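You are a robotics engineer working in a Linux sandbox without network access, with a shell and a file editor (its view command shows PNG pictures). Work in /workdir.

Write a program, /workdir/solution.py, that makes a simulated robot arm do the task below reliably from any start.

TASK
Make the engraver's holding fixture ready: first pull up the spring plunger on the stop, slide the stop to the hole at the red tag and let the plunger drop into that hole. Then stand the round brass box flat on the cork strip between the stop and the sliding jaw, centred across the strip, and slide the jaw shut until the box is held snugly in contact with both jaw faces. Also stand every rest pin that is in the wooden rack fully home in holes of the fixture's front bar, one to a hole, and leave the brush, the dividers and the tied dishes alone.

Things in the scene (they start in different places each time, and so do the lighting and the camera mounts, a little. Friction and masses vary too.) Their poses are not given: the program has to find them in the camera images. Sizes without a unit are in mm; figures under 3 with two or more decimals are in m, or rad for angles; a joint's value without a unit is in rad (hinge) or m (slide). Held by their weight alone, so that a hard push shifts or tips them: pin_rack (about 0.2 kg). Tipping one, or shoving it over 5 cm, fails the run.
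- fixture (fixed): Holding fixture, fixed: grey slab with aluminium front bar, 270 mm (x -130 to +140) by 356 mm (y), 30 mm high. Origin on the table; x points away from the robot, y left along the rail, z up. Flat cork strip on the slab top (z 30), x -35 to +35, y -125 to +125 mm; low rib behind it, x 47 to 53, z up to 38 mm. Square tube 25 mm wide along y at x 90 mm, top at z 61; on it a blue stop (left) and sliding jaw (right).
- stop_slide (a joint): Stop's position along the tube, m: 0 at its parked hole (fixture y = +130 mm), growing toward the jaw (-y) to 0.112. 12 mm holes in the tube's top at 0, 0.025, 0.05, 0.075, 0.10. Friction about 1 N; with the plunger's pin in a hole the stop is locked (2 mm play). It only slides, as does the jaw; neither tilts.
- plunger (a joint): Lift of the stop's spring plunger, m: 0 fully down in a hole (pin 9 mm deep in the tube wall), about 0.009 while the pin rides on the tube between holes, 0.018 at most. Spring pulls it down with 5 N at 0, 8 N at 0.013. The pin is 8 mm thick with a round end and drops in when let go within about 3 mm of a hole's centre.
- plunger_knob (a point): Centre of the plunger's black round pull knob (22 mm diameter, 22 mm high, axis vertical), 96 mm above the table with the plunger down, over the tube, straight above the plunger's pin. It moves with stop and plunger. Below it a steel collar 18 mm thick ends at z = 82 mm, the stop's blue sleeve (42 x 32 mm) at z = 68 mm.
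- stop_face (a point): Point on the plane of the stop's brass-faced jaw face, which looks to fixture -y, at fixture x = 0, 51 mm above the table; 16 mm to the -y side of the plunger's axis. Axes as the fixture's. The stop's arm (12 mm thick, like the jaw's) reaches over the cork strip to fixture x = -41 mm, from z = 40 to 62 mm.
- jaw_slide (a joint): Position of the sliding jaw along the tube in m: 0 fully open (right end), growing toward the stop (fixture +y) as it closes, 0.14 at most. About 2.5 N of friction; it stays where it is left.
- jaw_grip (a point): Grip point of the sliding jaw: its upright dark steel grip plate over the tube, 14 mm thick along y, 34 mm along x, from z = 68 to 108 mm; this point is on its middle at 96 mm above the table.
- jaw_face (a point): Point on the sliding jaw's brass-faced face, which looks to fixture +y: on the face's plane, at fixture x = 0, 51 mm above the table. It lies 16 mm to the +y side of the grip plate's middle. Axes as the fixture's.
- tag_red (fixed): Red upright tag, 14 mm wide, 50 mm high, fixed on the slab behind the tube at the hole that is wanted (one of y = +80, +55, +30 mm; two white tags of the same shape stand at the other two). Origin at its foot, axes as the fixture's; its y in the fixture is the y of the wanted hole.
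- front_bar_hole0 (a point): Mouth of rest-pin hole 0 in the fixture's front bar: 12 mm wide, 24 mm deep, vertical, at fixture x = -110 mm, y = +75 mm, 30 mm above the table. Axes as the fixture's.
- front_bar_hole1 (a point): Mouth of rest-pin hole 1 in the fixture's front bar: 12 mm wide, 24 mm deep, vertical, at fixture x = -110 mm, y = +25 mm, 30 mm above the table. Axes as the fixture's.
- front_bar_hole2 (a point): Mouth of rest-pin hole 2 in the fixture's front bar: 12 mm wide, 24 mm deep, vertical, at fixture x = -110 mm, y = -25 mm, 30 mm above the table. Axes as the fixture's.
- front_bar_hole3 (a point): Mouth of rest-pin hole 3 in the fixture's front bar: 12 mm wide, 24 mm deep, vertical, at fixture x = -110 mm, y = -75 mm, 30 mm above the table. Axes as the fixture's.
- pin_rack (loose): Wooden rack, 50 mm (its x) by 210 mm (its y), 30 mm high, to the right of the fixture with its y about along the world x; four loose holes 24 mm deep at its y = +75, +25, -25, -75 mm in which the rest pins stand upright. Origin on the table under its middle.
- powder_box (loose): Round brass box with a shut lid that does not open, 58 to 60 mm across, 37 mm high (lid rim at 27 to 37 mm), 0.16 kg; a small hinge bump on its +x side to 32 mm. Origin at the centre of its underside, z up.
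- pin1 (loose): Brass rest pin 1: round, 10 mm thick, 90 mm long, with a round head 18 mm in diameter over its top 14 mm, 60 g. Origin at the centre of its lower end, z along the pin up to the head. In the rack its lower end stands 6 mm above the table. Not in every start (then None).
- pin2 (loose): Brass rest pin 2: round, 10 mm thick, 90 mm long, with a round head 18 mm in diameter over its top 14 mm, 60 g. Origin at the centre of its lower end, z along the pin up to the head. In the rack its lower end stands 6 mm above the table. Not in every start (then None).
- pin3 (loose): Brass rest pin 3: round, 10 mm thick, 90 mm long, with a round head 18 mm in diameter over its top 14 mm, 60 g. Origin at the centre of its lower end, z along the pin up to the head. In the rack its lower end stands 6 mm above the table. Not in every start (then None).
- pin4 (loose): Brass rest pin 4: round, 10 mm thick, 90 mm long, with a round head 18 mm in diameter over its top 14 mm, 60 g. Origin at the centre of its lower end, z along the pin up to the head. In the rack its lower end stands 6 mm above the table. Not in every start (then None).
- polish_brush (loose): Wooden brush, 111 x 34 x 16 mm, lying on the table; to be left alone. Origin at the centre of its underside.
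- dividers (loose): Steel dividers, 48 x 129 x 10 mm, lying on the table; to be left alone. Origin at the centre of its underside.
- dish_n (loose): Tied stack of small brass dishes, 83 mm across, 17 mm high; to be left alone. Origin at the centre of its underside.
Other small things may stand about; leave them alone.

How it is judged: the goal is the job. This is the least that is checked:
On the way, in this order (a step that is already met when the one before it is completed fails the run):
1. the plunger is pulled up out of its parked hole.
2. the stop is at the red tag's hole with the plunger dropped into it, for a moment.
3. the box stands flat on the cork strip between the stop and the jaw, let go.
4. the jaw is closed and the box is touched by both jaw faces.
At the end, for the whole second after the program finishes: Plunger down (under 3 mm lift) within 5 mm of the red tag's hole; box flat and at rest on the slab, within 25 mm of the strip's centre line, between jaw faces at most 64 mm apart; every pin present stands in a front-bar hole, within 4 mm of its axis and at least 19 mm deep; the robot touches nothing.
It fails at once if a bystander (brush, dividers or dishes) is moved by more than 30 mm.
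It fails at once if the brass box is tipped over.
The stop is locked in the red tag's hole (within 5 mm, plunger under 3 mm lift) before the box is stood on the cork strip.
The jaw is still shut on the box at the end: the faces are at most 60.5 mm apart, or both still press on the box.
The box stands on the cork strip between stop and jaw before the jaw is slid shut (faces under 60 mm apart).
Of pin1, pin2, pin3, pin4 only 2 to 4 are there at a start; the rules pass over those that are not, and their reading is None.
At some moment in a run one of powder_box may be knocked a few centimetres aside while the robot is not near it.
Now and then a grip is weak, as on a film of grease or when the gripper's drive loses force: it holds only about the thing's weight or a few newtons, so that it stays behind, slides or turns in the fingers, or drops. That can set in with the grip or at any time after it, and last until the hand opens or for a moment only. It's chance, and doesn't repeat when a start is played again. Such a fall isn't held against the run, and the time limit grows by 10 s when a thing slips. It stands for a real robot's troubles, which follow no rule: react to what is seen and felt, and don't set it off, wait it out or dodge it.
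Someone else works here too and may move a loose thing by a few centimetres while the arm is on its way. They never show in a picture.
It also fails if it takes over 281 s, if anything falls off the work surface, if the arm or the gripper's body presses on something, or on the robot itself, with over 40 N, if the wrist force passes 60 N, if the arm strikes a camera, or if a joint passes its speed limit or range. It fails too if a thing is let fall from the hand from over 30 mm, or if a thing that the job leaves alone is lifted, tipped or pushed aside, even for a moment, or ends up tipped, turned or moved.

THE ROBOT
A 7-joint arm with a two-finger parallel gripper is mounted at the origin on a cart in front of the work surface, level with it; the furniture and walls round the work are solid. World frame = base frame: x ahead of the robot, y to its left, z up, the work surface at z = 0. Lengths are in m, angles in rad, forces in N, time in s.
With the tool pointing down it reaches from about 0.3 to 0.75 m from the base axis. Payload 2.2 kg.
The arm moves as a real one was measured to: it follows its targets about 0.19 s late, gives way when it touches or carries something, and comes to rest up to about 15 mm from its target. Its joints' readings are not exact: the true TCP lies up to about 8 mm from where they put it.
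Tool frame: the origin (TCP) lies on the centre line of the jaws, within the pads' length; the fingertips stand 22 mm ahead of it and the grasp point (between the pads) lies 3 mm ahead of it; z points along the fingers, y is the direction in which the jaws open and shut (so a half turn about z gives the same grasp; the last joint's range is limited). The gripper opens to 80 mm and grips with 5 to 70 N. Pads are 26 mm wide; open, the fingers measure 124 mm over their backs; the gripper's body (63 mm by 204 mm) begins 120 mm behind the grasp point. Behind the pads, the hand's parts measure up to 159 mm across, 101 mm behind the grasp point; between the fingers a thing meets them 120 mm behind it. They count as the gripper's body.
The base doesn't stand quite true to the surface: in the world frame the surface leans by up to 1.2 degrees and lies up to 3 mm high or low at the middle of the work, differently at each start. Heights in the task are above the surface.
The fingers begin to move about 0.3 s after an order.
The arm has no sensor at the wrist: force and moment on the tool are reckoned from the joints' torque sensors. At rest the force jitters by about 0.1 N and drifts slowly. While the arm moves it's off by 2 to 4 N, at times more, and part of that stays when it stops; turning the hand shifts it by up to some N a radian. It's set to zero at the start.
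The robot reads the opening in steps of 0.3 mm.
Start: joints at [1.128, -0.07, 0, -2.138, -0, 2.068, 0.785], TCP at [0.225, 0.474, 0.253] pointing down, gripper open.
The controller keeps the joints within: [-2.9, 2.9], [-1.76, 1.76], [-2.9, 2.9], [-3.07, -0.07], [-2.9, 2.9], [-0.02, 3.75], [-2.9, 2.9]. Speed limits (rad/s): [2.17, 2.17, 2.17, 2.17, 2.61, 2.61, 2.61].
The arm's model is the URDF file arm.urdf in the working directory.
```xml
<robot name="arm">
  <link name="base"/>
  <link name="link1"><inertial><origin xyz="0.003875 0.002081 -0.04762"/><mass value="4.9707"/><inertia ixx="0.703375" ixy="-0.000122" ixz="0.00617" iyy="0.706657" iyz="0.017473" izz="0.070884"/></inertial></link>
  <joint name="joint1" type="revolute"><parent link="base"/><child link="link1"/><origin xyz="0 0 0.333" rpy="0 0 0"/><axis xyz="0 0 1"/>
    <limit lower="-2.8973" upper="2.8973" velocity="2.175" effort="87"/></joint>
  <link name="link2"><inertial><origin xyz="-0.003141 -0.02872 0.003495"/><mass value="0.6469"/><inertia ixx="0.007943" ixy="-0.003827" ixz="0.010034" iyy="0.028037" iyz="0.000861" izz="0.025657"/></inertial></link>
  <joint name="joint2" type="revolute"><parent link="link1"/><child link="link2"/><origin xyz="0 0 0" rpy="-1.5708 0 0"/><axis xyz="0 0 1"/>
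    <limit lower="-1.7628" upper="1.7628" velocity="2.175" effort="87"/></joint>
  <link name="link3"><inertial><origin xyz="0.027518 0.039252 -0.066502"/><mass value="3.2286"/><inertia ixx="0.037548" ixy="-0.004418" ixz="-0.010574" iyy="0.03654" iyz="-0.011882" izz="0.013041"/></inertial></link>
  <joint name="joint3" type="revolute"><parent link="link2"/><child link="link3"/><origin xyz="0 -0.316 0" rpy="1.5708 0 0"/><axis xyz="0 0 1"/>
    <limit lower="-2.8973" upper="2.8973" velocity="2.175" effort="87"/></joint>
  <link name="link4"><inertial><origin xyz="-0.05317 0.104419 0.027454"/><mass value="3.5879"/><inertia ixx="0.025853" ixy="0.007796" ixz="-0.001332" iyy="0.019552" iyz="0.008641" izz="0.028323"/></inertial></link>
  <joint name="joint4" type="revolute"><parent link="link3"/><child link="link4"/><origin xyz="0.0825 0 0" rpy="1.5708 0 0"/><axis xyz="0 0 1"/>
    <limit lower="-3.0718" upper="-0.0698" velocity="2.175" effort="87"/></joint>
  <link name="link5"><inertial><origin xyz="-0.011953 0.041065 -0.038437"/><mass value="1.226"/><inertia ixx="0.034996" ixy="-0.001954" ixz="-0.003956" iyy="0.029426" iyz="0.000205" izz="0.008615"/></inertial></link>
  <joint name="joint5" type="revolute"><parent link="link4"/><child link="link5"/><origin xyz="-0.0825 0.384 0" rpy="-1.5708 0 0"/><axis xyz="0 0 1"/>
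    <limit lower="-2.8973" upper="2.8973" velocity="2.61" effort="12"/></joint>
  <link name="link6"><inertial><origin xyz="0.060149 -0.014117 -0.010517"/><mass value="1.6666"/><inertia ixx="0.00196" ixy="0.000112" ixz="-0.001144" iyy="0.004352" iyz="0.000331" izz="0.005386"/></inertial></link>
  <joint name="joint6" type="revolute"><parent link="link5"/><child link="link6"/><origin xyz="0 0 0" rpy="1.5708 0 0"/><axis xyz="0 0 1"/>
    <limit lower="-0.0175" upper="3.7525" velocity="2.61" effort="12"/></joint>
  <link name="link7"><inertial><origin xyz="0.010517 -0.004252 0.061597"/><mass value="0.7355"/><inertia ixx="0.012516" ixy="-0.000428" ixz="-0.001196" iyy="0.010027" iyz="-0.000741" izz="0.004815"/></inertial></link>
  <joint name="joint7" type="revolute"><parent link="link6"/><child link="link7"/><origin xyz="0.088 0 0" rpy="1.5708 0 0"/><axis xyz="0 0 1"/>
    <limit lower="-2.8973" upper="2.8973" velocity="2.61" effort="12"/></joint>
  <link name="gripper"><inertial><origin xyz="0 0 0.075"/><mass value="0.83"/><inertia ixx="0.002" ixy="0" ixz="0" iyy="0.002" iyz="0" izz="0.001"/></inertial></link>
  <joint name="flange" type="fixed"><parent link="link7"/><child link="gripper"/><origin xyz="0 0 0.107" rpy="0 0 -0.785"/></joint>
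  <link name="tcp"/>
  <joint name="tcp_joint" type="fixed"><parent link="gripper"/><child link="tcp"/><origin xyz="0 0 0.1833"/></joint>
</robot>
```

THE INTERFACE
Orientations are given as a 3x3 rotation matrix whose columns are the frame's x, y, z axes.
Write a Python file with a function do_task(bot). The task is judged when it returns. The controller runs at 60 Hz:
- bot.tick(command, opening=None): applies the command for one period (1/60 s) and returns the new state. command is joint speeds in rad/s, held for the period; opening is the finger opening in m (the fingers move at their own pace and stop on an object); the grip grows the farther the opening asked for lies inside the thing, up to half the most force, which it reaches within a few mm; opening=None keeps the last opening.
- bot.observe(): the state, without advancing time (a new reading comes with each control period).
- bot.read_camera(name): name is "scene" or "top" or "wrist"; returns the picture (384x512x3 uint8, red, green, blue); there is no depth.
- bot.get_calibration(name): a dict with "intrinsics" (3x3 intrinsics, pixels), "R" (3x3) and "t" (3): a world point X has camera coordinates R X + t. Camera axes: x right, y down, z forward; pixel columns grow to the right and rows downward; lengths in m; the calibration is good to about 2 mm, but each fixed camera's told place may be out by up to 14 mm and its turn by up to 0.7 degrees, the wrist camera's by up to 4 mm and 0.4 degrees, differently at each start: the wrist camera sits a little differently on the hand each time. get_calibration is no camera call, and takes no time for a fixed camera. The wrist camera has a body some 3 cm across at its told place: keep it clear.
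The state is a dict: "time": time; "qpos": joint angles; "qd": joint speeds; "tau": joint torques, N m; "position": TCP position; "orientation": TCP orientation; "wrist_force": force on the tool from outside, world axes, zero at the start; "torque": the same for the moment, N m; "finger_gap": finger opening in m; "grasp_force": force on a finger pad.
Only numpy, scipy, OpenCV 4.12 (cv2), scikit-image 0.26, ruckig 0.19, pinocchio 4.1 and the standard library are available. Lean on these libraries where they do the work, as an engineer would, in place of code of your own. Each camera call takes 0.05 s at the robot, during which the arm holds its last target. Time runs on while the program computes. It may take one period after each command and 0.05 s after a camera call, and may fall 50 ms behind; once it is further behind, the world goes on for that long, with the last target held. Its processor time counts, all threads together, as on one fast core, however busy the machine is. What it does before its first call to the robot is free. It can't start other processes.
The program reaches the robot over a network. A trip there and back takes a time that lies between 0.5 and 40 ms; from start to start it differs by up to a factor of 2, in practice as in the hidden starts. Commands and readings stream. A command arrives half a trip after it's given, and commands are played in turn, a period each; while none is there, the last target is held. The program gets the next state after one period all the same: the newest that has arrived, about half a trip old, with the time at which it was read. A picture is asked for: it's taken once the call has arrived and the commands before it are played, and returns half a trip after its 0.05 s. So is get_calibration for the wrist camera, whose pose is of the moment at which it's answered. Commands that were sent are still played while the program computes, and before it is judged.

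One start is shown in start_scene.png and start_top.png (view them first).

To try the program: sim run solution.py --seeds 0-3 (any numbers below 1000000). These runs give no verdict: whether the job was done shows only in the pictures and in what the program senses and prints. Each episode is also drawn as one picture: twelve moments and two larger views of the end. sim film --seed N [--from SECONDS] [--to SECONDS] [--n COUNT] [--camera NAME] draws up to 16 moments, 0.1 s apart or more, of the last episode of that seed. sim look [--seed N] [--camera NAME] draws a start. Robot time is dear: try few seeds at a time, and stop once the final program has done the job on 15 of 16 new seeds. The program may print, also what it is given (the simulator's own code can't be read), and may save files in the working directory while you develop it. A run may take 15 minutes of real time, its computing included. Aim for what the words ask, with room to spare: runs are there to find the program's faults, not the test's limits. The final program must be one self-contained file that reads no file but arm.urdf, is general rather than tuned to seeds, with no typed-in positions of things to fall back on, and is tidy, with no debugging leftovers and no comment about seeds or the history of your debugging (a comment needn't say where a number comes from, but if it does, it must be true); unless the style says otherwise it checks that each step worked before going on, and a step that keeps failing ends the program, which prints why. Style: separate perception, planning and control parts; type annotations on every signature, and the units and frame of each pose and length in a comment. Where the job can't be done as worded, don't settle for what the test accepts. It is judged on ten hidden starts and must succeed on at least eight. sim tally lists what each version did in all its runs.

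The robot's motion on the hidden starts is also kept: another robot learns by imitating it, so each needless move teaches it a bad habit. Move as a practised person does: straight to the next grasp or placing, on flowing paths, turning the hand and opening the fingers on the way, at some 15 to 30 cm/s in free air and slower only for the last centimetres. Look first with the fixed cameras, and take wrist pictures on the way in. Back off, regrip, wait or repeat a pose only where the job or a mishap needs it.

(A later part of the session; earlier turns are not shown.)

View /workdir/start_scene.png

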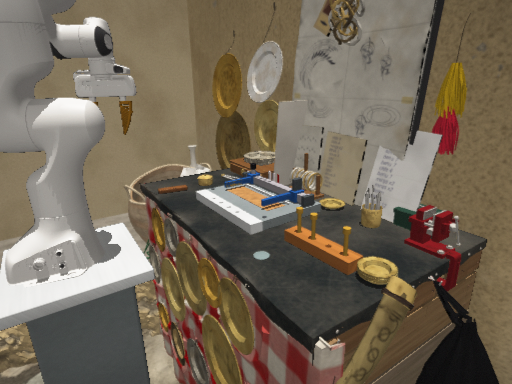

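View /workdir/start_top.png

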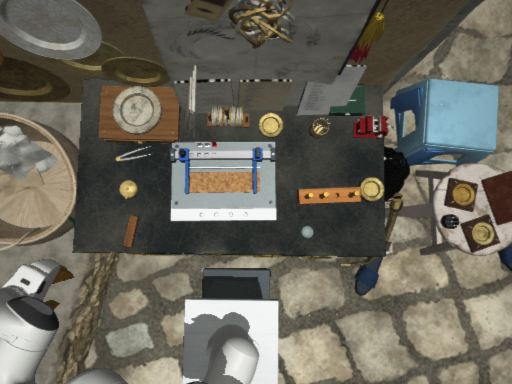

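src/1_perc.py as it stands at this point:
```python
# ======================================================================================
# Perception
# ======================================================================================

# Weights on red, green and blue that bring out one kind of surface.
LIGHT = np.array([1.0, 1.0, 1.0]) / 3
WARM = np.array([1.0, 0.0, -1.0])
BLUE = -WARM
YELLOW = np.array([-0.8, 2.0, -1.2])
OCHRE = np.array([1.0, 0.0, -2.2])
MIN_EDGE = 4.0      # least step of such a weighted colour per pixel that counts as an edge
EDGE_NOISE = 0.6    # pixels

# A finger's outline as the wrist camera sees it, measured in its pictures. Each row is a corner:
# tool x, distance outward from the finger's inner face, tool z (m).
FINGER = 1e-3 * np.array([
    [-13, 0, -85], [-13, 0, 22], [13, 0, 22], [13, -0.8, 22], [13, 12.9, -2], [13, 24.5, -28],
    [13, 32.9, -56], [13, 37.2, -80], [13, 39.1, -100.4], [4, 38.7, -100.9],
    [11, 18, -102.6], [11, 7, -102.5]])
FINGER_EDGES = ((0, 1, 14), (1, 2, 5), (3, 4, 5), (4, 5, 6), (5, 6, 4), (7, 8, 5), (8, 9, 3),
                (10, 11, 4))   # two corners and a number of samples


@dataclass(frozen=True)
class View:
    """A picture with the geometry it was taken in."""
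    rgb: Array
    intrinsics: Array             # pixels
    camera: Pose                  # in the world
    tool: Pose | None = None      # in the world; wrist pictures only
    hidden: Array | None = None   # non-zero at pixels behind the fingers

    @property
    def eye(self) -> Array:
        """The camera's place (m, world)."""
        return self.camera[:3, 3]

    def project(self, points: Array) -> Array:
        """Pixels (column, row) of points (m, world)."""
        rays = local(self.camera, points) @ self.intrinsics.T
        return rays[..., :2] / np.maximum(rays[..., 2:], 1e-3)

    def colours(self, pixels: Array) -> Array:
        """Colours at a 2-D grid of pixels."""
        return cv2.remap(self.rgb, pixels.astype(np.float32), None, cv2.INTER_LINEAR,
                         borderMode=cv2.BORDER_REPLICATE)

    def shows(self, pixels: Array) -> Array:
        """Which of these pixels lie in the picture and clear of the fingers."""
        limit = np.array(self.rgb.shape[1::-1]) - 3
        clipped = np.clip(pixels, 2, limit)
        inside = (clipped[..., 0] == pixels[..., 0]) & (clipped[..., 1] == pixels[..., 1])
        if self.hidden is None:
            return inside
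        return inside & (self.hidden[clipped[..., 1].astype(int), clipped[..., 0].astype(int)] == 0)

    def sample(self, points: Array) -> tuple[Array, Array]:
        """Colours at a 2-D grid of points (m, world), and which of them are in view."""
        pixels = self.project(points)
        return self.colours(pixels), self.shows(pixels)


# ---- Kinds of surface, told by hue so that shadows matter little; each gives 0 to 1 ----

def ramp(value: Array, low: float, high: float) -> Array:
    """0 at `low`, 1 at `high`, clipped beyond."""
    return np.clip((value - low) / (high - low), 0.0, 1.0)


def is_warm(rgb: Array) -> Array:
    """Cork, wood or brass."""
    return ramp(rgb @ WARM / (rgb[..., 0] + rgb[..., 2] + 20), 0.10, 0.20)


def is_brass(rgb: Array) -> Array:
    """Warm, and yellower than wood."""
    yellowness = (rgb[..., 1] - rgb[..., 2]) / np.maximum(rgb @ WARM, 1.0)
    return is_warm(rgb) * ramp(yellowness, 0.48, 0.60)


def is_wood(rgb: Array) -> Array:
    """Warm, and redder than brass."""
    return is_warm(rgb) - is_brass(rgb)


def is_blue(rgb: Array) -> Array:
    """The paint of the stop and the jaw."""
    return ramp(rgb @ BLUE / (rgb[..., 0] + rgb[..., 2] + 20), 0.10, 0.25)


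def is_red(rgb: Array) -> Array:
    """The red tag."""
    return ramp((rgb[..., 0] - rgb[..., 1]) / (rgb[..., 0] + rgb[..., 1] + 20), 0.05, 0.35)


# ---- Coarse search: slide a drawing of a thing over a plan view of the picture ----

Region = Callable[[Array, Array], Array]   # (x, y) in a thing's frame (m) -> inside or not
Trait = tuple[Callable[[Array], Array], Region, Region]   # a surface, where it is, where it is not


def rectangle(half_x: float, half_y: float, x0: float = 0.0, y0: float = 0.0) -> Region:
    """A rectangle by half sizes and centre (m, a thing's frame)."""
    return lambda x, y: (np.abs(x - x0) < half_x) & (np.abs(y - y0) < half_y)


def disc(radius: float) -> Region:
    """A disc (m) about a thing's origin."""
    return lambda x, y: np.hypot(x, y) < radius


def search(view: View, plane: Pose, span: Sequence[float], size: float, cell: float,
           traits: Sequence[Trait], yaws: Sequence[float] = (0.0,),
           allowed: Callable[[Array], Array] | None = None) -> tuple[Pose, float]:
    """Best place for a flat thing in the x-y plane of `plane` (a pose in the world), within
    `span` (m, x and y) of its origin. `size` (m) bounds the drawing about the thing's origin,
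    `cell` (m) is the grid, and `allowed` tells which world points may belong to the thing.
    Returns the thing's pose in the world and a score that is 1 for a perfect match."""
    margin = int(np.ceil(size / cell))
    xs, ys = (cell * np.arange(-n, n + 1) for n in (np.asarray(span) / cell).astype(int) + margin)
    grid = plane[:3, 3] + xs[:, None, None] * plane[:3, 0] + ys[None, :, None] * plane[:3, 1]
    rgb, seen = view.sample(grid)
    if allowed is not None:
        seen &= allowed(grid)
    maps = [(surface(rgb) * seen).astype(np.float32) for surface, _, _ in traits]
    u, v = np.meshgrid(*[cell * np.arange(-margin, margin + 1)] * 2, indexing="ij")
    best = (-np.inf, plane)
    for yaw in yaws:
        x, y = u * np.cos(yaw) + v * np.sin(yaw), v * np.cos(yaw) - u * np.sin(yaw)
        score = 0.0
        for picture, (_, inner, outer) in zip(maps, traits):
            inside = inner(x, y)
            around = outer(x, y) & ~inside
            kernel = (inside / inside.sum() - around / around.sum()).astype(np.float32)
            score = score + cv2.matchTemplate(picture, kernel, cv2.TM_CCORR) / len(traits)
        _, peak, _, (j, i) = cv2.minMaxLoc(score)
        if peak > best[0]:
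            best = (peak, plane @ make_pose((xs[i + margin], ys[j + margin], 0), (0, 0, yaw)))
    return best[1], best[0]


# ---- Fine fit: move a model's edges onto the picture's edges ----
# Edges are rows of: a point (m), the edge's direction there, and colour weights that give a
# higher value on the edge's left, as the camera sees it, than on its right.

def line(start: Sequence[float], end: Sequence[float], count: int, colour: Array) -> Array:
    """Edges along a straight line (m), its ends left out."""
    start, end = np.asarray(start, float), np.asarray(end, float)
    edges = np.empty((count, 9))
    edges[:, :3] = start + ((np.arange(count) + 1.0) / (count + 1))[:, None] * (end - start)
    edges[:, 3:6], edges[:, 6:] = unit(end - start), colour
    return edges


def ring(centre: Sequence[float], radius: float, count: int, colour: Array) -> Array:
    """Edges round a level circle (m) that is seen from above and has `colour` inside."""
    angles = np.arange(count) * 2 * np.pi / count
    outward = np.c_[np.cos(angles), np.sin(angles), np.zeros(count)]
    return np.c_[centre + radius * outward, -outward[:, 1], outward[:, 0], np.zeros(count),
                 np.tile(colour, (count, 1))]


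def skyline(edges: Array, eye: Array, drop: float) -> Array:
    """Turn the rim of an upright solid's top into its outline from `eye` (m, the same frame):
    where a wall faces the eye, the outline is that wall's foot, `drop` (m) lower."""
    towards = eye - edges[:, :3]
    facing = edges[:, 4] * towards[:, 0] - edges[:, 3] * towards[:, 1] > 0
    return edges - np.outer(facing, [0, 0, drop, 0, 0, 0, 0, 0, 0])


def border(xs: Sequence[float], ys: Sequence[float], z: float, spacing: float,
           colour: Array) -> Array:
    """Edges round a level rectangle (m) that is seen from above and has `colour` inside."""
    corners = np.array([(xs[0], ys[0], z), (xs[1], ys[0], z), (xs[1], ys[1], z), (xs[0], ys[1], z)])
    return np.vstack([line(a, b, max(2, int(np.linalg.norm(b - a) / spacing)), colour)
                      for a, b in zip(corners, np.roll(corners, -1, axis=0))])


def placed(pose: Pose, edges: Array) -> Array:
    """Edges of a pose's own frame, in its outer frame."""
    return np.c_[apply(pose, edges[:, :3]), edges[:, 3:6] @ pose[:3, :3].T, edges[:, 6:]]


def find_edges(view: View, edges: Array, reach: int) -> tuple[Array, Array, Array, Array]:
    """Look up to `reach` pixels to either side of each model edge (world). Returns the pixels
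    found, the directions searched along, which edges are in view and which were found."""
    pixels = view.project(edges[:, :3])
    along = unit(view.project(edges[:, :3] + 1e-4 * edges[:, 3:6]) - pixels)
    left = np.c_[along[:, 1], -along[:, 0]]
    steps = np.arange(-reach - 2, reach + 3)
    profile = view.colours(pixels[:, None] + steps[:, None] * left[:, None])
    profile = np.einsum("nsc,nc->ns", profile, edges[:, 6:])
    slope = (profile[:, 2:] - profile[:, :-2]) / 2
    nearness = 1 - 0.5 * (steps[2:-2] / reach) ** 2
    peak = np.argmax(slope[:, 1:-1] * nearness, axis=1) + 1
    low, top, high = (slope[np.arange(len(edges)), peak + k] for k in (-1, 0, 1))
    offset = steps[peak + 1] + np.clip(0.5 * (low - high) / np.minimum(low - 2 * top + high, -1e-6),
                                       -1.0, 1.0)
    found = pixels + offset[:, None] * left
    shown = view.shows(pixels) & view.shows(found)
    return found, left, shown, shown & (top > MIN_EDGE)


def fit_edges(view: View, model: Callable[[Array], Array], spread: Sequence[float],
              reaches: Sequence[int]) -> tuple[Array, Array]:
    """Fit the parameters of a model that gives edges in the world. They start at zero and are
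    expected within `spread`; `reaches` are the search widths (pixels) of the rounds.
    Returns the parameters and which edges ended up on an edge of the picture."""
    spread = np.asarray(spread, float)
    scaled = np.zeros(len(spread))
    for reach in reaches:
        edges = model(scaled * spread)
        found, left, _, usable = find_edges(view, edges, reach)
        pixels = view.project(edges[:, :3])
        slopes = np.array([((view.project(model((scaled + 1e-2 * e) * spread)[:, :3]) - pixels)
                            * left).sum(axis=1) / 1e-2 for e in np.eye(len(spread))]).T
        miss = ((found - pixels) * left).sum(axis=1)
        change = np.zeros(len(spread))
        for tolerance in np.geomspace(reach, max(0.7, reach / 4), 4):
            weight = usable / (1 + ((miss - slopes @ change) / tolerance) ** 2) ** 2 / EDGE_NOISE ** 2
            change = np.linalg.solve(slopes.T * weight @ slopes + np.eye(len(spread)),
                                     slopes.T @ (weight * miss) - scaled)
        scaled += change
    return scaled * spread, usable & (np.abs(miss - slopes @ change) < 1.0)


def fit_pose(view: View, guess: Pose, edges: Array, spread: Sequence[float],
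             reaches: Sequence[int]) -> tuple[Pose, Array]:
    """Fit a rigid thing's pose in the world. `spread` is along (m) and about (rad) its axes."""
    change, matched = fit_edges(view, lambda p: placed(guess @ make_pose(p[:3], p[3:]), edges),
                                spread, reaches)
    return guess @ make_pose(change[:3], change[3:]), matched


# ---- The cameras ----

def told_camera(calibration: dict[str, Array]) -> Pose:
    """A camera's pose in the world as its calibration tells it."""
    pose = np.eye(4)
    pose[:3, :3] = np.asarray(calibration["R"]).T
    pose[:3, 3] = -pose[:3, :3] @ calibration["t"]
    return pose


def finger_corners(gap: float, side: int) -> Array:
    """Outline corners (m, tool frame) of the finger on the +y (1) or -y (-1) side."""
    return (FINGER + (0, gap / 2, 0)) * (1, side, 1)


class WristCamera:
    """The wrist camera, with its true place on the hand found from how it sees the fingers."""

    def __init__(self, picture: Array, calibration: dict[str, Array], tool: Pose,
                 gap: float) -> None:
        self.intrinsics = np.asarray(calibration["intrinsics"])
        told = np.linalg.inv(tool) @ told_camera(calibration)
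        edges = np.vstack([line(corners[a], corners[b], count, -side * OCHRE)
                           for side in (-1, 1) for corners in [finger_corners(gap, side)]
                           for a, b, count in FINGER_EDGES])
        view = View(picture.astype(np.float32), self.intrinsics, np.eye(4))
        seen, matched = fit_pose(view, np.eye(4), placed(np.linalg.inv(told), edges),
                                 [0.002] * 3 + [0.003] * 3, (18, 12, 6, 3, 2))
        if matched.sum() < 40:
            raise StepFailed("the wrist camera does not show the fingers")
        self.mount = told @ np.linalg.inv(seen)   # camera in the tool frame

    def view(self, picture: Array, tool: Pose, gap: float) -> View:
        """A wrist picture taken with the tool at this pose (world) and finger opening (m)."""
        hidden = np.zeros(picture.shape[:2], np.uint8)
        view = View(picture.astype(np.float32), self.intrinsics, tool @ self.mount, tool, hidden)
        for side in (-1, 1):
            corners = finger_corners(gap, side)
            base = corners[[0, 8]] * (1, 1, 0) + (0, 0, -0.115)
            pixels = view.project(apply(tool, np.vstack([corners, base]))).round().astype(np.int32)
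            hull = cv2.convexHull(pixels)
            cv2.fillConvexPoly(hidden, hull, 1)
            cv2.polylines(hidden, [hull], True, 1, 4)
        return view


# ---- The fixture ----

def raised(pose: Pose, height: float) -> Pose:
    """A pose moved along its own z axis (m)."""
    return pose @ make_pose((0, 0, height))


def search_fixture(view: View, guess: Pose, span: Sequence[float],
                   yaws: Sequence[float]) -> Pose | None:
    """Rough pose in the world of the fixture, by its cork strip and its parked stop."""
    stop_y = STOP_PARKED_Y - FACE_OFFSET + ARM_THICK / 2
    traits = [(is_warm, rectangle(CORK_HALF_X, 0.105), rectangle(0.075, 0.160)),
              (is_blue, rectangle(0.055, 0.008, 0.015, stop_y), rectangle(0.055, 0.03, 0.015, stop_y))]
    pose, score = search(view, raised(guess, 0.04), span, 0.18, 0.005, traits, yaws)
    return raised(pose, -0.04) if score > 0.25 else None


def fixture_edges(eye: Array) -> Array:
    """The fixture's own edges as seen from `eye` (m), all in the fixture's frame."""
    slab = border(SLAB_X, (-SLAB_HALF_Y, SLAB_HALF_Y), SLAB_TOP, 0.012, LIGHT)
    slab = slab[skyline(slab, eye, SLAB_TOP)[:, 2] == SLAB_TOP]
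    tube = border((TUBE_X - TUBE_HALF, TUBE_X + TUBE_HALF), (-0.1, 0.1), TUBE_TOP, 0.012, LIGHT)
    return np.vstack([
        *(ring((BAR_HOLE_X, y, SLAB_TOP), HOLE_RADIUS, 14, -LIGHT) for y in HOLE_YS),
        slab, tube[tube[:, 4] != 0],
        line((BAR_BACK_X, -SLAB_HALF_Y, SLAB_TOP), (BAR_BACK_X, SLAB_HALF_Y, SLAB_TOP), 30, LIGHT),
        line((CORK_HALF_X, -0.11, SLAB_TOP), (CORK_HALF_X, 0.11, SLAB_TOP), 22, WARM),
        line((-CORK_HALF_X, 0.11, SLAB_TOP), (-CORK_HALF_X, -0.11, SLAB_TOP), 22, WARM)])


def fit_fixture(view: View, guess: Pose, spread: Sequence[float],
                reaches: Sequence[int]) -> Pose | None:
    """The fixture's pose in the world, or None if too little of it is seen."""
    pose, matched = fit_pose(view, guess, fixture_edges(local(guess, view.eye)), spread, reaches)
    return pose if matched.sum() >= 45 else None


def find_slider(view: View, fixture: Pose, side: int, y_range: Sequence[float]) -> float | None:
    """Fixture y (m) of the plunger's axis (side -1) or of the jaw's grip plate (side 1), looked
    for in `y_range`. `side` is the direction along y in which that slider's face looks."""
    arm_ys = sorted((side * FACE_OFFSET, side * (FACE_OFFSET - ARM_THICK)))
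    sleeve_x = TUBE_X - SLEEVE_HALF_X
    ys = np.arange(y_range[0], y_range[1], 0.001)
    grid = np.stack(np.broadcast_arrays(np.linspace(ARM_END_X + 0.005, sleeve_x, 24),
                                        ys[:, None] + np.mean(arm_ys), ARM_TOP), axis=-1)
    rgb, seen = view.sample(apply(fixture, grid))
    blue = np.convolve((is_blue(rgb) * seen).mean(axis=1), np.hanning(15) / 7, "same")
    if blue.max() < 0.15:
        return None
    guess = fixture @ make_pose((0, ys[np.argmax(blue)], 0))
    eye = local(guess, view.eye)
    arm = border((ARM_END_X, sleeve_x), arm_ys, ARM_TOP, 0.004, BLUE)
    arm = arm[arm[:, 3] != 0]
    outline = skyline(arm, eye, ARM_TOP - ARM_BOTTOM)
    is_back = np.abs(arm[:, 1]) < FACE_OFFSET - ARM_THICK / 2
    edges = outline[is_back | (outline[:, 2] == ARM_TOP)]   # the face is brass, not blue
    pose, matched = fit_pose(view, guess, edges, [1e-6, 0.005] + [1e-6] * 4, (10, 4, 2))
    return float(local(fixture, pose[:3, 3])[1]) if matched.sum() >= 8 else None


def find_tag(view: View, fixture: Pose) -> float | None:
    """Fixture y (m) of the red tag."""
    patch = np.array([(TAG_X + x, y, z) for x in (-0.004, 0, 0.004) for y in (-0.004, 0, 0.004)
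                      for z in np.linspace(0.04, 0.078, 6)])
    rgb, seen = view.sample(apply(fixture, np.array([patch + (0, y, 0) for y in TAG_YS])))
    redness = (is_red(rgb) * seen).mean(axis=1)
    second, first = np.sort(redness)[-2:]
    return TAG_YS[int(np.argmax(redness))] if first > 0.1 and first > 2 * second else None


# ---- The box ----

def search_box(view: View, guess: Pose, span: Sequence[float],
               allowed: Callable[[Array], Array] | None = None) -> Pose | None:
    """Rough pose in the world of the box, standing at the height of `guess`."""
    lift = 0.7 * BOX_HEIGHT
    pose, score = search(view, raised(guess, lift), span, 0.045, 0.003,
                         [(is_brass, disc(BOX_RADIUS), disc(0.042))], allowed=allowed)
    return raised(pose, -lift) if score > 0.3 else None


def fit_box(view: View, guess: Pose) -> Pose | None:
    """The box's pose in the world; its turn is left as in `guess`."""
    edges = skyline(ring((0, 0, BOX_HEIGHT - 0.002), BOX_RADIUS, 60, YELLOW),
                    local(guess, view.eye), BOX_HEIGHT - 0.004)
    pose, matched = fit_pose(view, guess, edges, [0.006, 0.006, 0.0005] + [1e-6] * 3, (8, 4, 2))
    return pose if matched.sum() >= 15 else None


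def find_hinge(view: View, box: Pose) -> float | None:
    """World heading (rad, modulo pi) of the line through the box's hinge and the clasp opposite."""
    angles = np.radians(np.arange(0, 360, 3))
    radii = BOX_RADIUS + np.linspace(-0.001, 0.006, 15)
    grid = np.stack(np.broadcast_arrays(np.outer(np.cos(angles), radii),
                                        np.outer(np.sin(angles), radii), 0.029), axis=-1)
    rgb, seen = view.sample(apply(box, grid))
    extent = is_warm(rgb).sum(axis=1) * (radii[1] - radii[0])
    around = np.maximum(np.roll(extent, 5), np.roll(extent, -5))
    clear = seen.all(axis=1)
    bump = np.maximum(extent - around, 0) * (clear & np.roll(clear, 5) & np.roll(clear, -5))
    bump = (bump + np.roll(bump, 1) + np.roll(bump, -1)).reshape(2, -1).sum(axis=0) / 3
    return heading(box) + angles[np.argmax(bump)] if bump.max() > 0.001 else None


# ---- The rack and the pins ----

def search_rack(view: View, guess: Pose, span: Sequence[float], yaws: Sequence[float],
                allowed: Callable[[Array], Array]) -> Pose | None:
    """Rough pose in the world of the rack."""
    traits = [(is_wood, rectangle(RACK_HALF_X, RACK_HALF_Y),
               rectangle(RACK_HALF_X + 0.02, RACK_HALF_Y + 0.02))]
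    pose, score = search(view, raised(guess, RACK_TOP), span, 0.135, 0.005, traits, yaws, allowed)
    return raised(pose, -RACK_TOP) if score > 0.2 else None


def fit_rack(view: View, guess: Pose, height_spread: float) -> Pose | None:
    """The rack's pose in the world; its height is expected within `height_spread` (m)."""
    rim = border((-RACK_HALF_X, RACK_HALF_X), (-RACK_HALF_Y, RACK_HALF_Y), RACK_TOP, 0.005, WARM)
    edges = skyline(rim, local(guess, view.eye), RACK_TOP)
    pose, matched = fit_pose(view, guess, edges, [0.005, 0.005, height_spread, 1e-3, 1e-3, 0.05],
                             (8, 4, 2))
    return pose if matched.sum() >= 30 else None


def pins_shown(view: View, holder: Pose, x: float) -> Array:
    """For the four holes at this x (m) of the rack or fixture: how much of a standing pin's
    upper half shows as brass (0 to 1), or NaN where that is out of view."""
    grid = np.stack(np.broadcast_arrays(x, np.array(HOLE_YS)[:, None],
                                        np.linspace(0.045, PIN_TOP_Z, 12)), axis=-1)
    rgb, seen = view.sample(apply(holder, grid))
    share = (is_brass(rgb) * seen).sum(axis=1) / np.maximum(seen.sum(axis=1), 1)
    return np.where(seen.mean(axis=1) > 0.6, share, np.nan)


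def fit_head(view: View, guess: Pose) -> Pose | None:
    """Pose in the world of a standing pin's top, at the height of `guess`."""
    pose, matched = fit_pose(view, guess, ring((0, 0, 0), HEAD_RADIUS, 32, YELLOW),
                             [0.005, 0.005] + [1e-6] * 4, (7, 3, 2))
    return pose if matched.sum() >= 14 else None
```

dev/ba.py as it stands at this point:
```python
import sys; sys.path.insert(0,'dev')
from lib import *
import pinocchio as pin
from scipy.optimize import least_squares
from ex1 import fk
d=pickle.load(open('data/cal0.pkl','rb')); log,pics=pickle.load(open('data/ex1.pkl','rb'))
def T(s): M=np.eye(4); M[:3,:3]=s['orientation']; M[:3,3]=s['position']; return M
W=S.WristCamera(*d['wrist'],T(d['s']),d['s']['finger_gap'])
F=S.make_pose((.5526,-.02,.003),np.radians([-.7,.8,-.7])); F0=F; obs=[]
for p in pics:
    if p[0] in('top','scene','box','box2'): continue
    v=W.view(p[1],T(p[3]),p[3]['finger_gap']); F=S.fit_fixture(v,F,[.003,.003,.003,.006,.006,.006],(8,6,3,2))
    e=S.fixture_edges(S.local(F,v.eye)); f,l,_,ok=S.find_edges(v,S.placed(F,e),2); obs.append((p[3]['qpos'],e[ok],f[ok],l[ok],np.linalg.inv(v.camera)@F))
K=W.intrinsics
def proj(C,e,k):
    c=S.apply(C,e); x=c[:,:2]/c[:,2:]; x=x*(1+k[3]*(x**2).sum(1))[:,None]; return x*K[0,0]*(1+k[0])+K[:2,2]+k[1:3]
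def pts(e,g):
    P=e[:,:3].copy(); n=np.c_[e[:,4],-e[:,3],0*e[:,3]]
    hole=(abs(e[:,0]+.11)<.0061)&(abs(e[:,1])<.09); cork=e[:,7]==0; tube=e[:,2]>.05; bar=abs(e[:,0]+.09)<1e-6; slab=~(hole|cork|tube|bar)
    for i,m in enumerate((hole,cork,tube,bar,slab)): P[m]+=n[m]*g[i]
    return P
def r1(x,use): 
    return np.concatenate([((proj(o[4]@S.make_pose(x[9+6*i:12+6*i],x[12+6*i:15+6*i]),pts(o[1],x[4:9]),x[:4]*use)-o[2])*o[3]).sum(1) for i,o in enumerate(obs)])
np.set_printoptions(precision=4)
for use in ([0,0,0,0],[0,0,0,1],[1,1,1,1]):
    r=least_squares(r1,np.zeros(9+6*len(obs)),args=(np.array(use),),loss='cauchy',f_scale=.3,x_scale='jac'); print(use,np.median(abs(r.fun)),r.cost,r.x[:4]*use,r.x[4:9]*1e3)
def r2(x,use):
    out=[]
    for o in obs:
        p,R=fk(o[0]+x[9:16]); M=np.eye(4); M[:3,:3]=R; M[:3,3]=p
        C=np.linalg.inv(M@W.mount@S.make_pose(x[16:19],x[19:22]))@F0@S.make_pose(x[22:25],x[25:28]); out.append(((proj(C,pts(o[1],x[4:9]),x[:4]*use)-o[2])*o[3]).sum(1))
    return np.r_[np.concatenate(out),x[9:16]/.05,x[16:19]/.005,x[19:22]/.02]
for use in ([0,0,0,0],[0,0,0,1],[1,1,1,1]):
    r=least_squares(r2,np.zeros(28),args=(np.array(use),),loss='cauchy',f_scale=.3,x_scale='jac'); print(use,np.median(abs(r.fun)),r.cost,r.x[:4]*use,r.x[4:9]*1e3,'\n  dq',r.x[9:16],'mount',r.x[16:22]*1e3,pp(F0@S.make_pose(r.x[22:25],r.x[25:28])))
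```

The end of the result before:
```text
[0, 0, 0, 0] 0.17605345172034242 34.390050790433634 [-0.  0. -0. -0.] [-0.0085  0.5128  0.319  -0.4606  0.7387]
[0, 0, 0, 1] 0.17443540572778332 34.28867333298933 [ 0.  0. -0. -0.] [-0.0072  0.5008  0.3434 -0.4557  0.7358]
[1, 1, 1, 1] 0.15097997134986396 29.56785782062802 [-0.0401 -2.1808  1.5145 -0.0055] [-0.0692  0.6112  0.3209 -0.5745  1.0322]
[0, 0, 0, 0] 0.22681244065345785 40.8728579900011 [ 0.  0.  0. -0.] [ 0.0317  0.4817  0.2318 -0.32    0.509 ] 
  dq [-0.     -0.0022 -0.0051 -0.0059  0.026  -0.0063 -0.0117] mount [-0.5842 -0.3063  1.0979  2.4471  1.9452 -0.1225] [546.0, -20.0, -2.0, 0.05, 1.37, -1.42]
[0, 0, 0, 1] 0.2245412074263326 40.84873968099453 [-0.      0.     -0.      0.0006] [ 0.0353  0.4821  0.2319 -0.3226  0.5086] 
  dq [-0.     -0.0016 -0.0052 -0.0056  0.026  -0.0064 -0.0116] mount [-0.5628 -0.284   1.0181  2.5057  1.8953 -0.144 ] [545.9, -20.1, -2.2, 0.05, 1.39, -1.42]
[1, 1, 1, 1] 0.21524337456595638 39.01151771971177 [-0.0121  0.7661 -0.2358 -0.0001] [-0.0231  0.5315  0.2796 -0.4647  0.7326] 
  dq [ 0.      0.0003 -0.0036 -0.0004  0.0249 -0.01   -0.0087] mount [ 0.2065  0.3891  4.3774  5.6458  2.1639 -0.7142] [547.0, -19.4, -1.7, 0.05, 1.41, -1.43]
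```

```bash
cd /workdir; python - <<'E'
s=open('src/1_perc.py').read()
s=s.replace('''    profile = view.colours(pixels[:, None] + steps[:, None] * left[:, None])
    profile = np.einsum("nsc,nc->ns", profile, edges[:, 6:])
    slope = (profile[:, 2:] - profile[:, :-2]) / 2
    nearness = 1 - 0.5 * (steps[2:-2] / reach) ** 2
    peak = np.argmax(slope[:, 1:-1] * nearness, axis=1) + 1
    low, top, high = (slope[np.arange(len(edges)), peak + k] for k in (-1, 0, 1))
''','''    colours = view.colours(pixels[:, None] + steps[:, None] * left[:, None])
    profile = np.einsum("nsc,nc->ns", colours ** GAMMA, edges[:, 6:])
    slope = profile[:, 2:] - profile[:, :-2]
    level = (colours @ LIGHT).max(axis=1, keepdims=True) + 1.0
    slope /= 2 * GAMMA * level ** (GAMMA - 1)
    nearness = 1 - 0.5 * (steps[2:-2] / reach) ** 2
    peak = np.argmax(slope[:, 1:-1] * nearness, axis=1) + 1
    low, top, high = (slope[np.arange(len(edges)), peak + k] for k in (-1, 0, 1))
''').replace("MIN_EDGE = 4.0 ","GAMMA = 2.2         # edges are blurred evenly in light, not in pixel values\nMIN_EDGE = 3.0 ")
s=s.replace('''    if allowed is not None:
        seen &= allowed(grid)
    maps = [(surface(rgb) * seen).astype(np.float32) for surface, _, _ in traits]
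''','''    counts = True if allowed is None else allowed(grid)
    maps = [(np.where(seen, surface(rgb), 0.3) * counts).astype(np.float32)
            for surface, _, _ in traits]
''').replace("""1e-3, 1e-3, 0.05],
                             (8, 4, 2))""","""1e-3, 1e-3, 0.05],
                             (14, 8, 4, 2))""")
open('src/1_perc.py','w').write(s)
s=open('dev/ba.py').read()
s=s.replace("for use in ([0,0,0,0],[0,0,0,1],[1,1,1,1])","for use in ([0,0,0,0],[1,1,1,0])").replace("import pinocchio as pin","import pinocchio as pin\nS.GAMMA=float(sys.argv[1])")
open('dev/ba.py','w').write(s)
E
for g in 1.6 2.2 3; do python dev/ba.py $g; done; python dev/t1.py
```

```text
[0, 0, 0, 0] 0.1614680712712131 32.92060982765664 [-0. -0. -0.  0.] [ 0.1655  0.4747  0.219  -0.485   0.4585]
[1, 1, 1, 0] 0.14505761648748455 28.960677346882772 [-0.0329 -2.3402  1.5219 -0.    ] [ 0.1056  0.5972  0.2115 -0.6012  0.6782]
[0, 0, 0, 0] 0.21246962875108028 39.53330624310397 [-0. -0.  0. -0.] [ 0.212   0.4331  0.1142 -0.3538  0.2815] 
  dq [ 0.     -0.0018 -0.0049 -0.0056  0.0256 -0.0064 -0.0092] mount [-0.3626 -0.3018  0.7352  3.0735  1.2185 -0.3936] [546.0, -19.9, -1.9, 0.04, 1.36, -1.4]
[1, 1, 1, 0] 0.2048200992589656 37.79250908490095 [-0.0114  0.6131 -0.4058  0.    ] [ 0.1821  0.4663  0.1645 -0.4464  0.4273] 
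  dq [ 0.     -0.0003 -0.0034 -0.0023  0.0249 -0.0083 -0.0073] mount [ 0.2433  0.1906  3.7992  6.1874  1.3743 -0.8584] [546.7, -19.2, -1.7, 0.04, 1.37, -1.38]
[0, 0, 0, 0] 0.15996743670730793 32.398533053133804 [ 0.  0. -0. -0.] [ 0.3188  0.4293  0.092  -0.5267  0.2661]
[1, 1, 1, 0] 0.1432196146682777 28.66252027280933 [-0.0331 -1.7103  1.3062 -0.    ] [ 0.2611  0.5628  0.1013 -0.6279  0.4449]
[0, 0, 0, 0] 0.20559572595520487 39.321045171995706 [-0. -0.  0.  0.] [ 0.3826  0.378   0.0239 -0.3932  0.0829] 
  dq [ 0.     -0.0016 -0.0046 -0.0055  0.0255 -0.0064 -0.0061] mount [ 0.0705 -0.4587  0.2833  2.8829 -0.5481 -1.2332] [545.9, -19.7, -1.8, 0.03, 1.35, -1.39]
[1, 1, 1, 0] 0.2005798209000232 37.63642285669064 [-0.0117  0.5539 -0.542   0.    ] [ 0.3603  0.4048  0.0783 -0.4581  0.1866] 
  dq [-0.     -0.0004 -0.0033 -0.0034  0.0248 -0.0074 -0.0049] mount [ 0.5849 -0.0781  3.4087  6.1193 -0.4025 -1.537 ] [546.5, -19.1, -1.8, 0.03, 1.36, -1.35]
[0, 0, 0, 0] 0.16829145265938367 34.31939047748182 [-0. -0. -0.  0.] [ 0.4539  0.4492  0.0359 -0.6594  0.0722]
[1, 1, 1, 0] 0.14260689212987882 31.29579217595132 [-0.0337 -1.1665  1.3588  0.    ] [ 0.4174  0.53   -0.0044 -0.7097  0.2242]
[0, 0, 0, 0] 0.21242885175045362 41.5212911827495 [-0. -0. -0.  0.] [ 0.5005  0.3647  0.0147 -0.5474 -0.0289] 
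  dq [-0.      0.0024 -0.0041 -0.004   0.0246 -0.0056 -0.0042] mount [ 0.3177 -0.4078  0.2078  4.1344 -1.9274 -1.6919] [545.9, -19.6, -3.6, 0.02, 1.57, -1.38]
[1, 1, 1, 0] 0.21167706827558525 40.86291576460215 [-0.0082  0.0293 -0.1648  0.    ] [ 0.4896  0.3644  0.0302 -0.5634  0.0277] 
  dq [-0.      0.0022 -0.0029 -0.0026  0.0239 -0.0068 -0.0033] mount [ 0.4262 -0.0158  2.3495  6.0836 -2.1255 -1.569 ] [546.3, -19.1, -2.9, 0.02, 1.53, -1.35]
mount [76.3, -16.3, -162.8, -11.8, -11.4, 89.37] 0.008841514587402344
[535.0, 0.0, 0.0, 0.0, 0.0, 0.0] 0.020580768585205078
[536.7, -0.2, -0.0, 0.0, 0.0, -1.06] 0.026845455169677734 0.08 -0.1257010767924462 0.12801124269898956
box [500.0, 375.0, 0.0, 0.0, 0.0, 0.0] 0.012032270431518555
rack [535.0, -305.0, 0.0, 0.0, -0.0, -6.0] 0.020670652389526367
[535.8, -305.8, -0.0, -0.0, -0.01, -5.83] [0.89 0.87 0.85 0.86]
-- box
[517.8, 362.2, -0.1, -0.0, -0.0, 0.0] 29.999999999999996
t 0.006
-- box2
[517.0, 364.7, -0.1, -0.0, 0.0, 0.0] 29.999999999999996
t 0.005
-- knobfar
coarse [556.3, -20.6, -0.0, 0.0, 0.0, -1.06]
[552.7, -20.3, 3.3, -0.79, 1.1, -0.51] 166 0.08 -0.12631354514348642 0.13093745400670084
t 0.031
-- knob
[552.0, -20.3, 2.4, -0.66, 1.17, -0.33] 52 0.08 None 0.13084196539278767
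t 0.01
-- cork
[553.1, -23.5, 3.7, -1.22, 0.83, -0.55] 123 0.08 None 0.13086502594119684
t 0.014
-- jaw
[549.4, -26.4, -1.6, -1.24, 0.88, -0.66] 175 None -0.12646101100485235 None
t 0.01
-- rack0
[545.1, -27.3, -4.0, -1.21, 1.36, -0.68] 167 None -0.12751641281000356 None
rack [540.9, -336.5, -16.5, -0.0, -0.01, -5.63] [0.95 0.53 0.17 0.08]
[ 1.47 75.09 96.  ]
[ 1.89 20.79 96.  ]
[  5.26 -26.73  96.  ]
None
t 0.049
-- rack1
[545.1, -25.7, -4.1, -1.28, 1.44, -0.54] 145 None -0.12772403769112994 None
rack [544.5, -334.6, 5.2, -0.0, -0.01, -5.4] [0.97 0.83 0.71 0.68]
None
[ 3.97 29.7  96.  ]
None
None
t 0.048
-- rack2
[545.7, -24.2, -3.0, -1.16, 0.95, -0.53] 62 None -0.1280852893528206 None
rack [548.9, -333.4, 5.4, -0.0, -0.01, -5.33] [0.9  1.   0.99  nan]
None
None
None
None
t 0.048
-- bar1
[551.4, -20.8, -4.8, -1.51, 2.04, -0.52] 66 None None 0.13516979126694206
t 0.012
-- bar0
[551.9, -20.5, 3.5, -1.25, 0.93, -0.42] 158 None None 0.12884027173111667
t 0.011
```

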